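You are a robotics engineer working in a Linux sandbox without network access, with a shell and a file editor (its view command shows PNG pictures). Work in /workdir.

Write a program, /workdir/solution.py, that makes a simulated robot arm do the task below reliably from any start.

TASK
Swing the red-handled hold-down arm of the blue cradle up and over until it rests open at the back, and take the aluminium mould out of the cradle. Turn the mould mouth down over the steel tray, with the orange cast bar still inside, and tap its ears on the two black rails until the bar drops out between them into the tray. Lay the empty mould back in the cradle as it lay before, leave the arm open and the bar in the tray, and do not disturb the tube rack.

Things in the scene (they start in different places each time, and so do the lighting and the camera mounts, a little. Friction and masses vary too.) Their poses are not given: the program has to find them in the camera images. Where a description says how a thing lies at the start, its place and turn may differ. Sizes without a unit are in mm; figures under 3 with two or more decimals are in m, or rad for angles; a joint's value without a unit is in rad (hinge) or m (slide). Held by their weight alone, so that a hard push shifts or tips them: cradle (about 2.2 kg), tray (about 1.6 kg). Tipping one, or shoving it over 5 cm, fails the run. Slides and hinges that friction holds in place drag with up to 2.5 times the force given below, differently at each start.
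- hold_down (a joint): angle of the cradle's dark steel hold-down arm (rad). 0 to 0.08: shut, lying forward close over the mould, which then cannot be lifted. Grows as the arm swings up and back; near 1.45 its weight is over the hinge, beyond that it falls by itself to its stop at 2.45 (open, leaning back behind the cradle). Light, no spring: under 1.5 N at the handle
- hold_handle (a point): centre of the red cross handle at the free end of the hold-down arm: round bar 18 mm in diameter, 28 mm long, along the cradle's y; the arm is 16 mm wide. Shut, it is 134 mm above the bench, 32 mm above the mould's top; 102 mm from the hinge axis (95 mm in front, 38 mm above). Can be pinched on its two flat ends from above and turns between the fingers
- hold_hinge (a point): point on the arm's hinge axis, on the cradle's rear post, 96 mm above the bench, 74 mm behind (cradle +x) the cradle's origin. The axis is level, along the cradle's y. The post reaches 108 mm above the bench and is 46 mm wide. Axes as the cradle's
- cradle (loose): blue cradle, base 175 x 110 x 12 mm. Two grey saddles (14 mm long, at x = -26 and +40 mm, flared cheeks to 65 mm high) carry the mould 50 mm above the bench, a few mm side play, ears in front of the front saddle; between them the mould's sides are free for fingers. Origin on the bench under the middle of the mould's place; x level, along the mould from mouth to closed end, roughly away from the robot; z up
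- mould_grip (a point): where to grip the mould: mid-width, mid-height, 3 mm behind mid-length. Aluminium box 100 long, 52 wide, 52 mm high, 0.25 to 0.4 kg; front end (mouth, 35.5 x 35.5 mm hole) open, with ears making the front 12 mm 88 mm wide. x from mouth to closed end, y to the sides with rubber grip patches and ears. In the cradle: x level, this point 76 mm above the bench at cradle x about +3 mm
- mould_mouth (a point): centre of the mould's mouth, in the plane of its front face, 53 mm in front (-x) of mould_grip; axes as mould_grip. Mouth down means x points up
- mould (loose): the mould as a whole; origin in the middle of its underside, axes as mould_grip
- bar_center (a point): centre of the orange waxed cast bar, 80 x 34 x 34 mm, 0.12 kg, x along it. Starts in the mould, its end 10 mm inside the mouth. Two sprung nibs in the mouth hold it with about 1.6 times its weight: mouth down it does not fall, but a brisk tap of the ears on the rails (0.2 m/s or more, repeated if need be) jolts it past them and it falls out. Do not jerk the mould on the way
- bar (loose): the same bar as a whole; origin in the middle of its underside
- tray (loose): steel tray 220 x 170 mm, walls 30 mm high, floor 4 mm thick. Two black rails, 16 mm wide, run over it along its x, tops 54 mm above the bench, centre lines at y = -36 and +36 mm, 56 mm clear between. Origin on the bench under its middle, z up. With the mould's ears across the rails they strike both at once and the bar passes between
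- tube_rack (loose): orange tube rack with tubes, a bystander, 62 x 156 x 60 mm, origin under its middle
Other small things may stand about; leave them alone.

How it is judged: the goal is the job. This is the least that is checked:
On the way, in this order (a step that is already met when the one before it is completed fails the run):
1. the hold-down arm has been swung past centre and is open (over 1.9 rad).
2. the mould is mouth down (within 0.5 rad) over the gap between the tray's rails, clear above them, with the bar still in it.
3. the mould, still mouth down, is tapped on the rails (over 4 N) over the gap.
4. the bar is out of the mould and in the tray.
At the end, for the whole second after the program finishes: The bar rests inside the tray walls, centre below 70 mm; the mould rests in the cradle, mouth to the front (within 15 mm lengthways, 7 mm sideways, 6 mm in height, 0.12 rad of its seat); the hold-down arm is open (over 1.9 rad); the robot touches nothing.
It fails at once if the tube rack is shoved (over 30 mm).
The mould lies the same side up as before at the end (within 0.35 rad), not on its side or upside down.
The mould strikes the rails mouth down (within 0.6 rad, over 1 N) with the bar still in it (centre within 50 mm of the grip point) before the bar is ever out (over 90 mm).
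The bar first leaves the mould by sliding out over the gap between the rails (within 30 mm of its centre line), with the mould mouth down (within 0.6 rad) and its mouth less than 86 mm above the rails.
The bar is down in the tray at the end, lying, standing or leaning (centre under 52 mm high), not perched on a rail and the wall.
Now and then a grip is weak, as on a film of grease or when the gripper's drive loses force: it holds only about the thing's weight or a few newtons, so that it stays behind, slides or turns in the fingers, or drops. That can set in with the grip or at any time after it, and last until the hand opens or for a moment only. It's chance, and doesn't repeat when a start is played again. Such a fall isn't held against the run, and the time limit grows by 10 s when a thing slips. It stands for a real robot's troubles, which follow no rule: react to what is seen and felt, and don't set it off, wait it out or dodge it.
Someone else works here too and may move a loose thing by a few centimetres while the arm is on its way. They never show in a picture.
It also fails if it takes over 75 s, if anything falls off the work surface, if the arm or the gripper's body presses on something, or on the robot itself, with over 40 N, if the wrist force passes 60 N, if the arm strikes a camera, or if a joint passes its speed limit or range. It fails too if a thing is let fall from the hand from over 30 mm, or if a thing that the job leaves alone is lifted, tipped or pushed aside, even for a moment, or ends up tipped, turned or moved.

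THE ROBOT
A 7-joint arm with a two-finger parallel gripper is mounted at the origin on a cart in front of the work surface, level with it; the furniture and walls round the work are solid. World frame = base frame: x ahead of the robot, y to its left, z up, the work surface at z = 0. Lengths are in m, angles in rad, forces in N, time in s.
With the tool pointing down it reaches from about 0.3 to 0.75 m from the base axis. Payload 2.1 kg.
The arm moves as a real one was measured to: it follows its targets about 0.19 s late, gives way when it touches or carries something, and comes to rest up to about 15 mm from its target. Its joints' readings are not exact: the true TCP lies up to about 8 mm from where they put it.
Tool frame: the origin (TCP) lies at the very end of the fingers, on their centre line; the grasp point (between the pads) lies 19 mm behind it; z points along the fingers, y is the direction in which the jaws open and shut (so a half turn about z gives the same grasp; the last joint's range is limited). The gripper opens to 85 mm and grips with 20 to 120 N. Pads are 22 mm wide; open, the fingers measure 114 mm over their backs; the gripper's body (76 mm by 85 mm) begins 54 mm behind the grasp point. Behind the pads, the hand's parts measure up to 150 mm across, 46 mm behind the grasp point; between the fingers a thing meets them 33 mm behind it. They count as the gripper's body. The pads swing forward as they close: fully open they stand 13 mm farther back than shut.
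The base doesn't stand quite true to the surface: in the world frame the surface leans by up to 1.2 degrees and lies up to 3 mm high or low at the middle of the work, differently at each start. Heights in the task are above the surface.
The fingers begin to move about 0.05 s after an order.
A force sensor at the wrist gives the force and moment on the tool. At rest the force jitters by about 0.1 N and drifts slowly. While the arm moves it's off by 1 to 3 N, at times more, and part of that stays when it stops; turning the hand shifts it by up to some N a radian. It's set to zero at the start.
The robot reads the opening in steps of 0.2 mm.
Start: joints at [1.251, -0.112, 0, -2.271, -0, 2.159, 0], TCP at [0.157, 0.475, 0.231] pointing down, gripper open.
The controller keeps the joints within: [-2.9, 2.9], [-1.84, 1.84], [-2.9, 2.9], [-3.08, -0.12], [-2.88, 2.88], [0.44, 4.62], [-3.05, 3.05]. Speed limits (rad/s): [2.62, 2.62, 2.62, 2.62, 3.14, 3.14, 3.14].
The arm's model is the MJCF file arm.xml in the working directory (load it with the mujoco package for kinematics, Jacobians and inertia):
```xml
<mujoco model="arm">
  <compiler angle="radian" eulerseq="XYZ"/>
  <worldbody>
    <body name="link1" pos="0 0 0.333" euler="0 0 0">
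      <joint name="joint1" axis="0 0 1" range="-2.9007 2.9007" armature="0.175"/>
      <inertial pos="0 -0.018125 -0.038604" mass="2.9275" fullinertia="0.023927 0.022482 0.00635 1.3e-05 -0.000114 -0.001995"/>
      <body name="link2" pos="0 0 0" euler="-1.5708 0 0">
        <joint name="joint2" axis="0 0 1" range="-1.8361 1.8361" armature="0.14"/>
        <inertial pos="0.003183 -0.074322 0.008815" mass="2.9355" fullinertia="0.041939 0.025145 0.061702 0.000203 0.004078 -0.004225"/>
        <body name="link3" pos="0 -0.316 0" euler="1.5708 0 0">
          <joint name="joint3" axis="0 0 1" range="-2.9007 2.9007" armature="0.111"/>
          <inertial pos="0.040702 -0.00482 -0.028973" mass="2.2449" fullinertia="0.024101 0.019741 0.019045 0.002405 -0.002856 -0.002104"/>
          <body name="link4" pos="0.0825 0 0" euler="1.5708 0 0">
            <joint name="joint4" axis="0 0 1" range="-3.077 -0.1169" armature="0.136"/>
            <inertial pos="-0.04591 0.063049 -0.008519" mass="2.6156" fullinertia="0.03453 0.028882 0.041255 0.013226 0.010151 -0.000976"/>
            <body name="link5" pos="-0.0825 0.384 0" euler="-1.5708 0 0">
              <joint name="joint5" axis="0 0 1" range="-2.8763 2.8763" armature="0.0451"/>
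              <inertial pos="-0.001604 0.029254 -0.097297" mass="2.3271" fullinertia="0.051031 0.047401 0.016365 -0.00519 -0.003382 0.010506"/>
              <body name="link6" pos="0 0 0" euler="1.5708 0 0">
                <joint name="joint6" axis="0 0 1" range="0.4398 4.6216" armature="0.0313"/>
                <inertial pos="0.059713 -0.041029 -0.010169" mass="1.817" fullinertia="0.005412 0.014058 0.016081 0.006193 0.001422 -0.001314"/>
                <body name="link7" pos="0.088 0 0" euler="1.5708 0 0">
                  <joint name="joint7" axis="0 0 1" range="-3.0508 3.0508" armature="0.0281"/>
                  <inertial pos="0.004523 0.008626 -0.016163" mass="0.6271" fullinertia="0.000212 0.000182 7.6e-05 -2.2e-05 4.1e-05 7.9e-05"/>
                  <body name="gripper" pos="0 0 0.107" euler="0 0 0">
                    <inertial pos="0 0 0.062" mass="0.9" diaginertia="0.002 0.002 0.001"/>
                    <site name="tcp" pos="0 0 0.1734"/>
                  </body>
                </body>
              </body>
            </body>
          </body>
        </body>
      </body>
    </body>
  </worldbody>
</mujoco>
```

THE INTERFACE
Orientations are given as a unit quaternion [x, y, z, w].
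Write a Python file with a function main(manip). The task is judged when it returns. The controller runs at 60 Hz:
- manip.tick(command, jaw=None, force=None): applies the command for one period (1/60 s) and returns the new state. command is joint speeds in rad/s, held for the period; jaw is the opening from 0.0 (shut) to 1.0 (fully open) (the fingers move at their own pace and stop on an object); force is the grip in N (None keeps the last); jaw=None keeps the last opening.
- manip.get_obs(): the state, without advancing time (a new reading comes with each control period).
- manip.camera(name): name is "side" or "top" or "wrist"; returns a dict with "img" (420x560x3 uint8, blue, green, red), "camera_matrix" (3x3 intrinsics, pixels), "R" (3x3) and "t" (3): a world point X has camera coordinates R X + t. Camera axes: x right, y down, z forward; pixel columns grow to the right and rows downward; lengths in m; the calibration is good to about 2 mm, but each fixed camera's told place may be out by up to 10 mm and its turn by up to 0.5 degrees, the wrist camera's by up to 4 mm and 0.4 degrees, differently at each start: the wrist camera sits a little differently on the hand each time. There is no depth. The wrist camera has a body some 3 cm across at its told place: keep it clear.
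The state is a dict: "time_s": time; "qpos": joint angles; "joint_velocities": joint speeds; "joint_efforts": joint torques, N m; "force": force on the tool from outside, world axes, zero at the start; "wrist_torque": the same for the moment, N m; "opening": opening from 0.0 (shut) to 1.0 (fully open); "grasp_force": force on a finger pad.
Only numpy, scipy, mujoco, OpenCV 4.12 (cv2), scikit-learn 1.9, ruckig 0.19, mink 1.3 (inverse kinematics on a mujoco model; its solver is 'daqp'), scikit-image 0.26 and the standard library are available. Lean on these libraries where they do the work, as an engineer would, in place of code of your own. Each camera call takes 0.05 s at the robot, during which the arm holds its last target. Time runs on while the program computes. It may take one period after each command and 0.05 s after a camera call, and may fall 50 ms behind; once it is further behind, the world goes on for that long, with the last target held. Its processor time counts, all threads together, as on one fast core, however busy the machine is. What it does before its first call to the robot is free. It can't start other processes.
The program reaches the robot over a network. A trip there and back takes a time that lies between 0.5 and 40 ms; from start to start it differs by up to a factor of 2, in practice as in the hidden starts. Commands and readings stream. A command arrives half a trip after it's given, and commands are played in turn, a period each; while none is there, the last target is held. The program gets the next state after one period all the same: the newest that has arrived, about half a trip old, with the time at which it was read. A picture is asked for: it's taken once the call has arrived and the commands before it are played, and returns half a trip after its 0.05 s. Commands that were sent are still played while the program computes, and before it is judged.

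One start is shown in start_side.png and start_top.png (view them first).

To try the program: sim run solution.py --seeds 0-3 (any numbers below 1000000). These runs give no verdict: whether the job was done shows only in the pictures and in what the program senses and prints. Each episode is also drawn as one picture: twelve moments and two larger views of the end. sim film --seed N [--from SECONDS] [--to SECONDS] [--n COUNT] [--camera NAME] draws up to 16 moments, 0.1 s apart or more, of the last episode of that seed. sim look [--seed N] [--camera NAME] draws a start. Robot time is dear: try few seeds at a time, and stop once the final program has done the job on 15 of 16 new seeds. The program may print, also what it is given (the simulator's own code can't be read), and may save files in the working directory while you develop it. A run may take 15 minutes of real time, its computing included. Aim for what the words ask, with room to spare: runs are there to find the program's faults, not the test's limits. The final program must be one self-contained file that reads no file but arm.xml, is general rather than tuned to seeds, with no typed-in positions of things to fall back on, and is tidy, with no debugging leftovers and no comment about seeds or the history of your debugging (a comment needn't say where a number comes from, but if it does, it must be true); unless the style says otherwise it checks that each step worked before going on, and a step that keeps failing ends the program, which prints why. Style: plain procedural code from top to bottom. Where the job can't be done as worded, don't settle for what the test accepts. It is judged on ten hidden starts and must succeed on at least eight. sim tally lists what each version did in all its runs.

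View /workdir/start_side.png

View /workdir/start_top.png

```bash
cd /workdir; ls -la; sim --help; sim run --help; sim look --help; sim film --help; nproc
```

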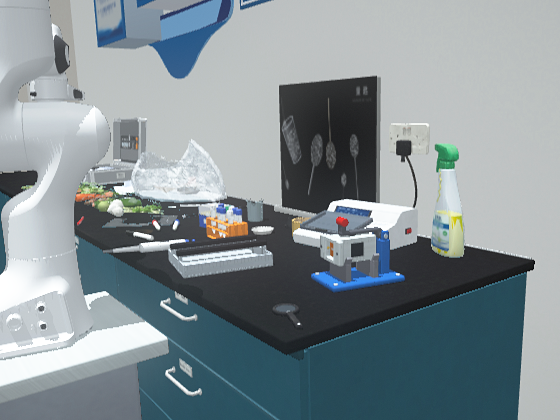

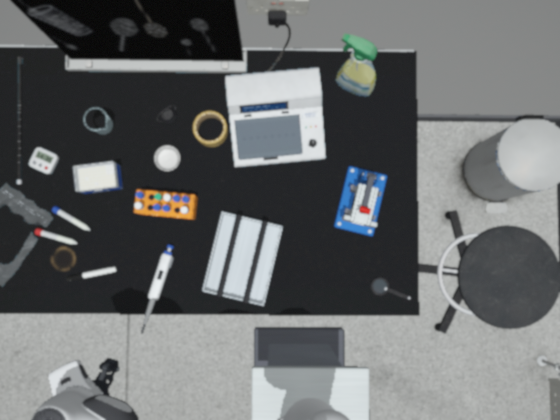

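```text
total 564
drwxr-xr-x  3 agent agent   4096 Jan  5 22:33 .
drwxr-xr-x 23 root  root    4096 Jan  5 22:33 ..
-rw-r--r--  1 agent agent   2518 Jan  1  1970 arm.xml
drwxr-xr-x  2 agent agent   4096 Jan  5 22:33 pics
-rw-r--r--  1 agent agent 292282 Jan  1  1970 start_side.png
-rw-r--r--  1 agent agent 265411 Jan  1  1970 start_top.png
usage: sim [-h] {run,look,film,tally} ...

positional arguments:
  {run,look,film,tally}

options:
  -h, --help            show this help message and exit
usage: sim run [-h] [--seeds SEEDS] [--film] program

positional arguments:
  program

options:
  -h, --help     show this help message and exit
  --seeds SEEDS
  --film
usage: sim look [-h] [--seed SEED] [--camera CAMERA]

options:
  -h, --help       show this help message and exit
  --seed SEED
  --camera CAMERA
usage: sim film [-h] [--seed SEED] [--from START] [--to STOP] [--n N]
                [--camera CAMERA]

options:
  -h, --help       show this help message and exit
  --seed SEED
  --from START
  --to STOP
  --n N
  --camera CAMERA
4
```

```bash
cd /workdir; mkdir -p data; cat > grab.py <<'E'
import pickle, time, numpy as np, os
def main(manip):
    d={n:manip.camera(n) for n in ("top","side","wrist")}
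    d['obs']=manip.get_obs()
    k=len([f for f in os.listdir('data') if f.startswith('start')])
    pickle.dump(d,open(f'data/start_{time.time_ns()}.pkl','wb'))
    np.set_printoptions(precision=4,suppress=True)
    for n in ("top","side","wrist"):
        c=d[n]; R=np.array(c['R']); print(n,np.array(c['camera_matrix']).ravel(),-R.T@c['t'],R.ravel())
    print(d['obs'])
E
sim run grab.py --seeds 0-7; ls data pics; sim tally
```

```text
seed 0: ran (1.45 s)
  peaks (forces smoothed over 0.04 s; joint_speed as a share of its limit): {'wrist_N': 0.05, 'joint_speed': 0.0}
  printed:
    top [569.1186   0.     280.3111   0.     569.1186 214.3649   0.       0.
       1.    ] [0.4855 0.1067 1.5648] [-0.0002 -0.9999 -0.01   -0.9983  0.0007 -0.0581  0.0581  0.01   -0.9983]
    side [540.9269   0.     278.541    0.     540.9269 218.0174   0.       0.
       1.    ] [-0.1933 -0.9616  0.3527] [ 0.8122 -0.5824 -0.033  -0.1349 -0.1325 -0.982   0.5675  0.8021 -0.1862]
    wrist [305.0586   0.     278.2718   0.     305.0586 209.7318   0.       0.
       1.    ] [0.11   0.4045 0.3743] [-0.949   0.3153 -0.0005  0.2987  0.8998  0.3181  0.1008  0.3017 -0.948 ]
    {'time_s': 0.15, 'qpos': array([ 1.2509, -0.1125,  0.    , -2.27  ,  0.    ,  2.1593, -0.    ]), 'joint_velocities': array([-0.0023, -0.0015, -0.0033, -0.0022,  0.0005, -0.0001, -0.002 ]), 'joint_efforts': array([  0.0185, -26.7148,  -0.2086,  22.6494,   0.6182,   2.3155,
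            -0.025 ]), 'force': array([ 0.0093,  0.0524, -0.0196]), 'wrist_torque': array([-0.013 , -0.0059,  0.005 ]), 'grasp_force': 0.0, 'opening': 1.0010655737704917}
seed 1: ran (1.45 s)
  peaks (forces smoothed over 0.04 s; joint_speed as a share of its limit): {'wrist_N': 0.05, 'joint_speed': 0.0}
  printed:
    top [569.1186   0.     280.3111   0.     569.1186 214.3649   0.       0.
       1.    ] [0.5055 0.1167 1.5553] [-0.0191 -0.9998  0.0037 -0.9996  0.019  -0.0201  0.0201 -0.0041 -0.9998]
    side [540.9269   0.     278.541    0.     540.9269 218.0174   0.       0.
       1.    ] [-0.1693 -0.9527  0.3984] [ 0.8156 -0.5781 -0.0241 -0.1569 -0.1809 -0.9709  0.5569  0.7957 -0.2382]
    wrist [305.0586   0.     278.2718   0.     305.0586 209.7318   0.       0.
       1.    ] [0.11   0.4045 0.3743] [-0.949   0.3152 -0.0005  0.2987  0.8998  0.3181  0.1007  0.3017 -0.948 ]
    {'time_s': 0.15, 'qpos': array([ 1.251 , -0.1125,  0.    , -2.27  , -0.    ,  2.1593, -0.    ]), 'joint_velocities': array([-0.0002, -0.0029,  0.0008, -0.0011, -0.0003,  0.0023,  0.0003]), 'joint_efforts': array([ -0.4548, -26.1846,  -0.5628,  22.7247,   0.5577,   2.3804,
             0.0436]), 'force': array([0.0231, 0.0009, 0.0427]), 'wrist_torque': array([-0.0173,  0.0116, -0.0097]), 'grasp_force': 0.0, 'opening': 1.0010655737704917}
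seed 2: ran (1.45 s)
  peaks (forces smoothed over 0.04 s; joint_speed as a share of its limit): {'wrist_N': 0.07, 'joint_speed': 0.0}
  printed:
    top [569.1186   0.     280.3111   0.     569.1186 214.3649   0.       0.
       1.    ] [0.464  0.0835 1.5866] [-0.03   -0.9994 -0.0195 -0.9976  0.0312 -0.0615  0.0621  0.0176 -0.9979]
    side [540.9269   0.     278.541    0.     540.9269 218.0174   0.       0.
       1.    ] [-0.1709 -0.9608  0.3631] [ 0.8225 -0.5682 -0.0237 -0.1202 -0.1329 -0.9838  0.5559  0.8121 -0.1776]
    wrist [305.0586   0.     278.2718   0.     305.0586 209.7318   0.       0.
       1.    ] [0.11   0.4045 0.3743] [-0.949   0.3153 -0.0005  0.2988  0.8997  0.3181  0.1008  0.3017 -0.948 ]
    {'time_s': 0.15, 'qpos': array([ 1.2509, -0.1125,  0.    , -2.27  , -0.    ,  2.1593, -0.    ]), 'joint_velocities': array([-0.0007,  0.0003, -0.0025,  0.0008,  0.0006, -0.0005,  0.002 ]), 'joint_efforts': array([  0.0296, -26.8436,  -0.0384,  22.4998,   0.6564,   2.3421,
            -0.0334]), 'force': array([-0.0422, -0.001 , -0.0676]), 'wrist_torque': array([ 0.0014,  0.0031, -0.0044]), 'grasp_force': 0.0, 'opening': 1.0010655737704917}
seed 3: ran (1.45 s)
  peaks (forces smoothed over 0.04 s; joint_speed as a share of its limit): {'wrist_N': 0.06, 'joint_speed': 0.0}
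  printed:
    top [569.1186   0.     280.3111   0.     569.1186 214.3649   0.       0.
       1.    ] [0.453  0.0962 1.5776] [-0.0123 -0.9999 -0.0062 -0.9979  0.0127 -0.0633  0.0634  0.0054 -0.998 ]
    side [540.9269   0.     278.541    0.     540.9269 218.0174   0.       0.
       1.    ] [-0.2012 -0.9584  0.3549] [ 0.819  -0.572   0.0457 -0.0773 -0.1889 -0.9789  0.5686  0.7982 -0.1989]
    wrist [305.0586   0.     278.2718   0.     305.0586 209.7318   0.       0.
       1.    ] [0.1101 0.4045 0.3743] [-0.9489  0.3155 -0.0005  0.2989  0.8997  0.3181  0.1008  0.3017 -0.948 ]
    {'time_s': 0.15, 'qpos': array([ 1.2507, -0.1125, -0.    , -2.27  ,  0.    ,  2.1593, -0.    ]), 'joint_velocities': array([ 0.0006, -0.0009, -0.001 , -0.0006,  0.    ,  0.003 ,  0.0013]), 'joint_efforts': array([  0.4679, -26.7543,   0.3411,  22.5682,   0.6177,   2.2102,
            -0.096 ]), 'force': array([-0.0105, -0.0195, -0.052 ]), 'wrist_torque': array([-0.0045, -0.0054, -0.0023]), 'grasp_force': 0.0, 'opening': 1.0010655737704917}
seed 4: ran (1.45 s)
  peaks (forces smoothed over 0.04 s; joint_speed as a share of its limit): {'wrist_N': 0.04, 'joint_speed': 0.0}
  printed:
    top [569.1186   0.     280.3111   0.     569.1186 214.3649   0.       0.
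       1.    ] [0.501  0.1181 1.5529] [-0.0355 -0.9993  0.0091 -0.9982  0.035  -0.0489  0.0486 -0.0108 -0.9988]
    side [540.9269   0.     278.541    0.     540.9269 218.0174   0.       0.
       1.    ] [-0.1823 -0.9518  0.4014] [ 0.8127 -0.5826  0.0109 -0.1158 -0.1798 -0.9769  0.5711  0.7926 -0.2135]
    wrist [305.0586   0.     278.2718   0.     305.0586 209.7318   0.       0.
       1.    ] [0.11   0.4045 0.3743] [-0.949   0.3152 -0.0005  0.2987  0.8998  0.3181  0.1007  0.3017 -0.948 ]
    {'time_s': 0.15, 'qpos': array([ 1.251 , -0.1125,  0.    , -2.27  , -0.    ,  2.1593,  0.    ]), 'joint_velocities': array([-0.0019,  0.0014,  0.0003, -0.0029, -0.0027, -0.0019,  0.0036]), 'joint_efforts': array([ -0.2561, -26.3241,  -0.3699,  22.8399,   0.565 ,   2.3256,
            -0.0269]), 'force': array([ 0.0671, -0.0416,  0.0845]), 'wrist_torque': array([0.002 , 0.0035, 0.002 ]), 'grasp_force': 0.0, 'opening': 1.0010655737704917}
seed 5: ran (1.45 s)
  peaks (forces smoothed over 0.04 s; joint_speed as a share of its limit): {'wrist_N': 0.04, 'joint_speed': 0.0}
  printed:
    top [569.1186   0.     280.3111   0.     569.1186 214.3649   0.       0.
       1.    ] [0.4591 0.0849 1.5794] [-0.0226 -0.9996 -0.015  -0.9975  0.0235 -0.0661  0.0664  0.0134 -0.9977]
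    side [540.9269   0.     278.541    0.     540.9269 218.0174   0.       0.
       1.    ] [-0.1669 -0.9699  0.3543] [ 0.8332 -0.552  -0.0316 -0.128  -0.137  -0.9823  0.5379  0.8225 -0.1848]
    wrist [305.0586   0.     278.2718   0.     305.0586 209.7318   0.       0.
       1.    ] [0.11   0.4045 0.3743] [-0.949   0.3152 -0.0005  0.2987  0.8998  0.3181  0.1008  0.3018 -0.948 ]
    {'time_s': 0.15, 'qpos': array([ 1.2509, -0.1125, -0.    , -2.27  ,  0.    ,  2.1593,  0.    ]), 'joint_velocities': array([ 0.0013,  0.0008,  0.0017, -0.0004,  0.0026,  0.0012,  0.0011]), 'joint_efforts': array([ -0.1384, -26.8719,  -0.3469,  22.5221,   0.7311,   2.391 ,
            -0.0797]), 'force': array([-0.0442, -0.0851,  0.0586]), 'wrist_torque': array([0.0086, 0.0053, 0.016 ]), 'grasp_force': 0.0, 'opening': 1.0010655737704917}
seed 6: ran (1.45 s)
  peaks (forces smoothed over 0.04 s; joint_speed as a share of its limit): {'wrist_N': 0.04, 'joint_speed': 0.0}
  printed:
    top [569.1186   0.     280.3111   0.     569.1186 214.3649   0.       0.
       1.    ] [0.4871 0.0888 1.5877] [ 0.0254 -0.9997 -0.0043 -0.9988 -0.0252 -0.0418  0.0417  0.0053 -0.9991]
    side [540.9269   0.     278.541    0.     540.9269 218.0174   0.       0.
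       1.    ] [-0.1866 -0.9603  0.3983] [ 0.8225 -0.5687 -0.0062 -0.1271 -0.1732 -0.9766  0.5544  0.8041 -0.2148]
    wrist [305.0586   0.     278.2718   0.     305.0586 209.7318   0.       0.
       1.    ] [0.11   0.4045 0.3743] [-0.949   0.3152 -0.0005  0.2987  0.8998  0.3181  0.1007  0.3018 -0.948 ]
    {'time_s': 0.15, 'qpos': array([ 1.251 , -0.1125,  0.    , -2.27  ,  0.    ,  2.1593, -0.    ]), 'joint_velocities': array([-0.0016,  0.0002, -0.0013,  0.001 , -0.0004, -0.0017,  0.0026]), 'joint_efforts': array([ -0.3832, -26.4247,  -0.6185,  22.5284,   0.7647,   2.2944,
            -0.0306]), 'force': array([ 0.0246, -0.0072, -0.082 ]), 'wrist_torque': array([ 0.0065, -0.0199, -0.0057]), 'grasp_force': 0.0, 'opening': 1.0010655737704917}
seed 7: ran (1.45 s)
  peaks (forces smoothed over 0.04 s; joint_speed as a share of its limit): {'wrist_N': 0.08, 'joint_speed': 0.0}
  printed:
    top [569.1186   0.     280.3111   0.     569.1186 214.3649   0.       0.
       1.    ] [0.4656 0.0966 1.5528] [-0.0142 -0.9999  0.0076 -0.9984  0.0137 -0.0558  0.0556 -0.0083 -0.9984]
    side [540.9269   0.     278.541    0.     540.9269 218.0174   0.       0.
       1.    ] [-0.1959 -0.9801  0.3351] [ 0.8266 -0.5625  0.0192 -0.0777 -0.1479 -0.986   0.5575  0.8135 -0.1659]
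    wrist [305.0586   0.     278.2718   0.     305.0586 209.7318   0.       0.
       1.    ] [0.11   0.4045 0.3743] [-0.949   0.3153 -0.0005  0.2988  0.8997  0.3181  0.1008  0.3017 -0.948 ]
    {'time_s': 0.15, 'qpos': array([ 1.2508, -0.1125, -0.    , -2.27  , -0.    ,  2.1593, -0.    ]), 'joint_velocities': array([ 0.0015,  0.0038, -0.0003, -0.0008,  0.0032, -0.0026, -0.0002]), 'joint_efforts': array([  0.1053, -26.8467,   0.0889,  22.6364,   0.5778,   2.2986,
            -0.0243]), 'force': array([ 0.0055, -0.0239, -0.1477]), 'wrist_torque': array([-0.0056, -0.0006,  0.0183]), 'grasp_force': 0.0, 'opening': 1.0010655737704917}
8 run
data:
start_1799188432735098128.pkl
start_1799188432766163190.pkl
start_1799188432775271376.pkl
start_1799188432859839747.pkl
start_1799188437146474983.pkl
start_1799188437152111587.pkl
start_1799188437399293784.pkl
start_1799188437516737988.pkl

pics:
version 1, grab.py: 8 runs, on seeds 0-7; peak wrist force 0 N, highest fall 0 mm, largest shift of a thing to be left alone 0 mm
The program as it stands hasn't run.
```

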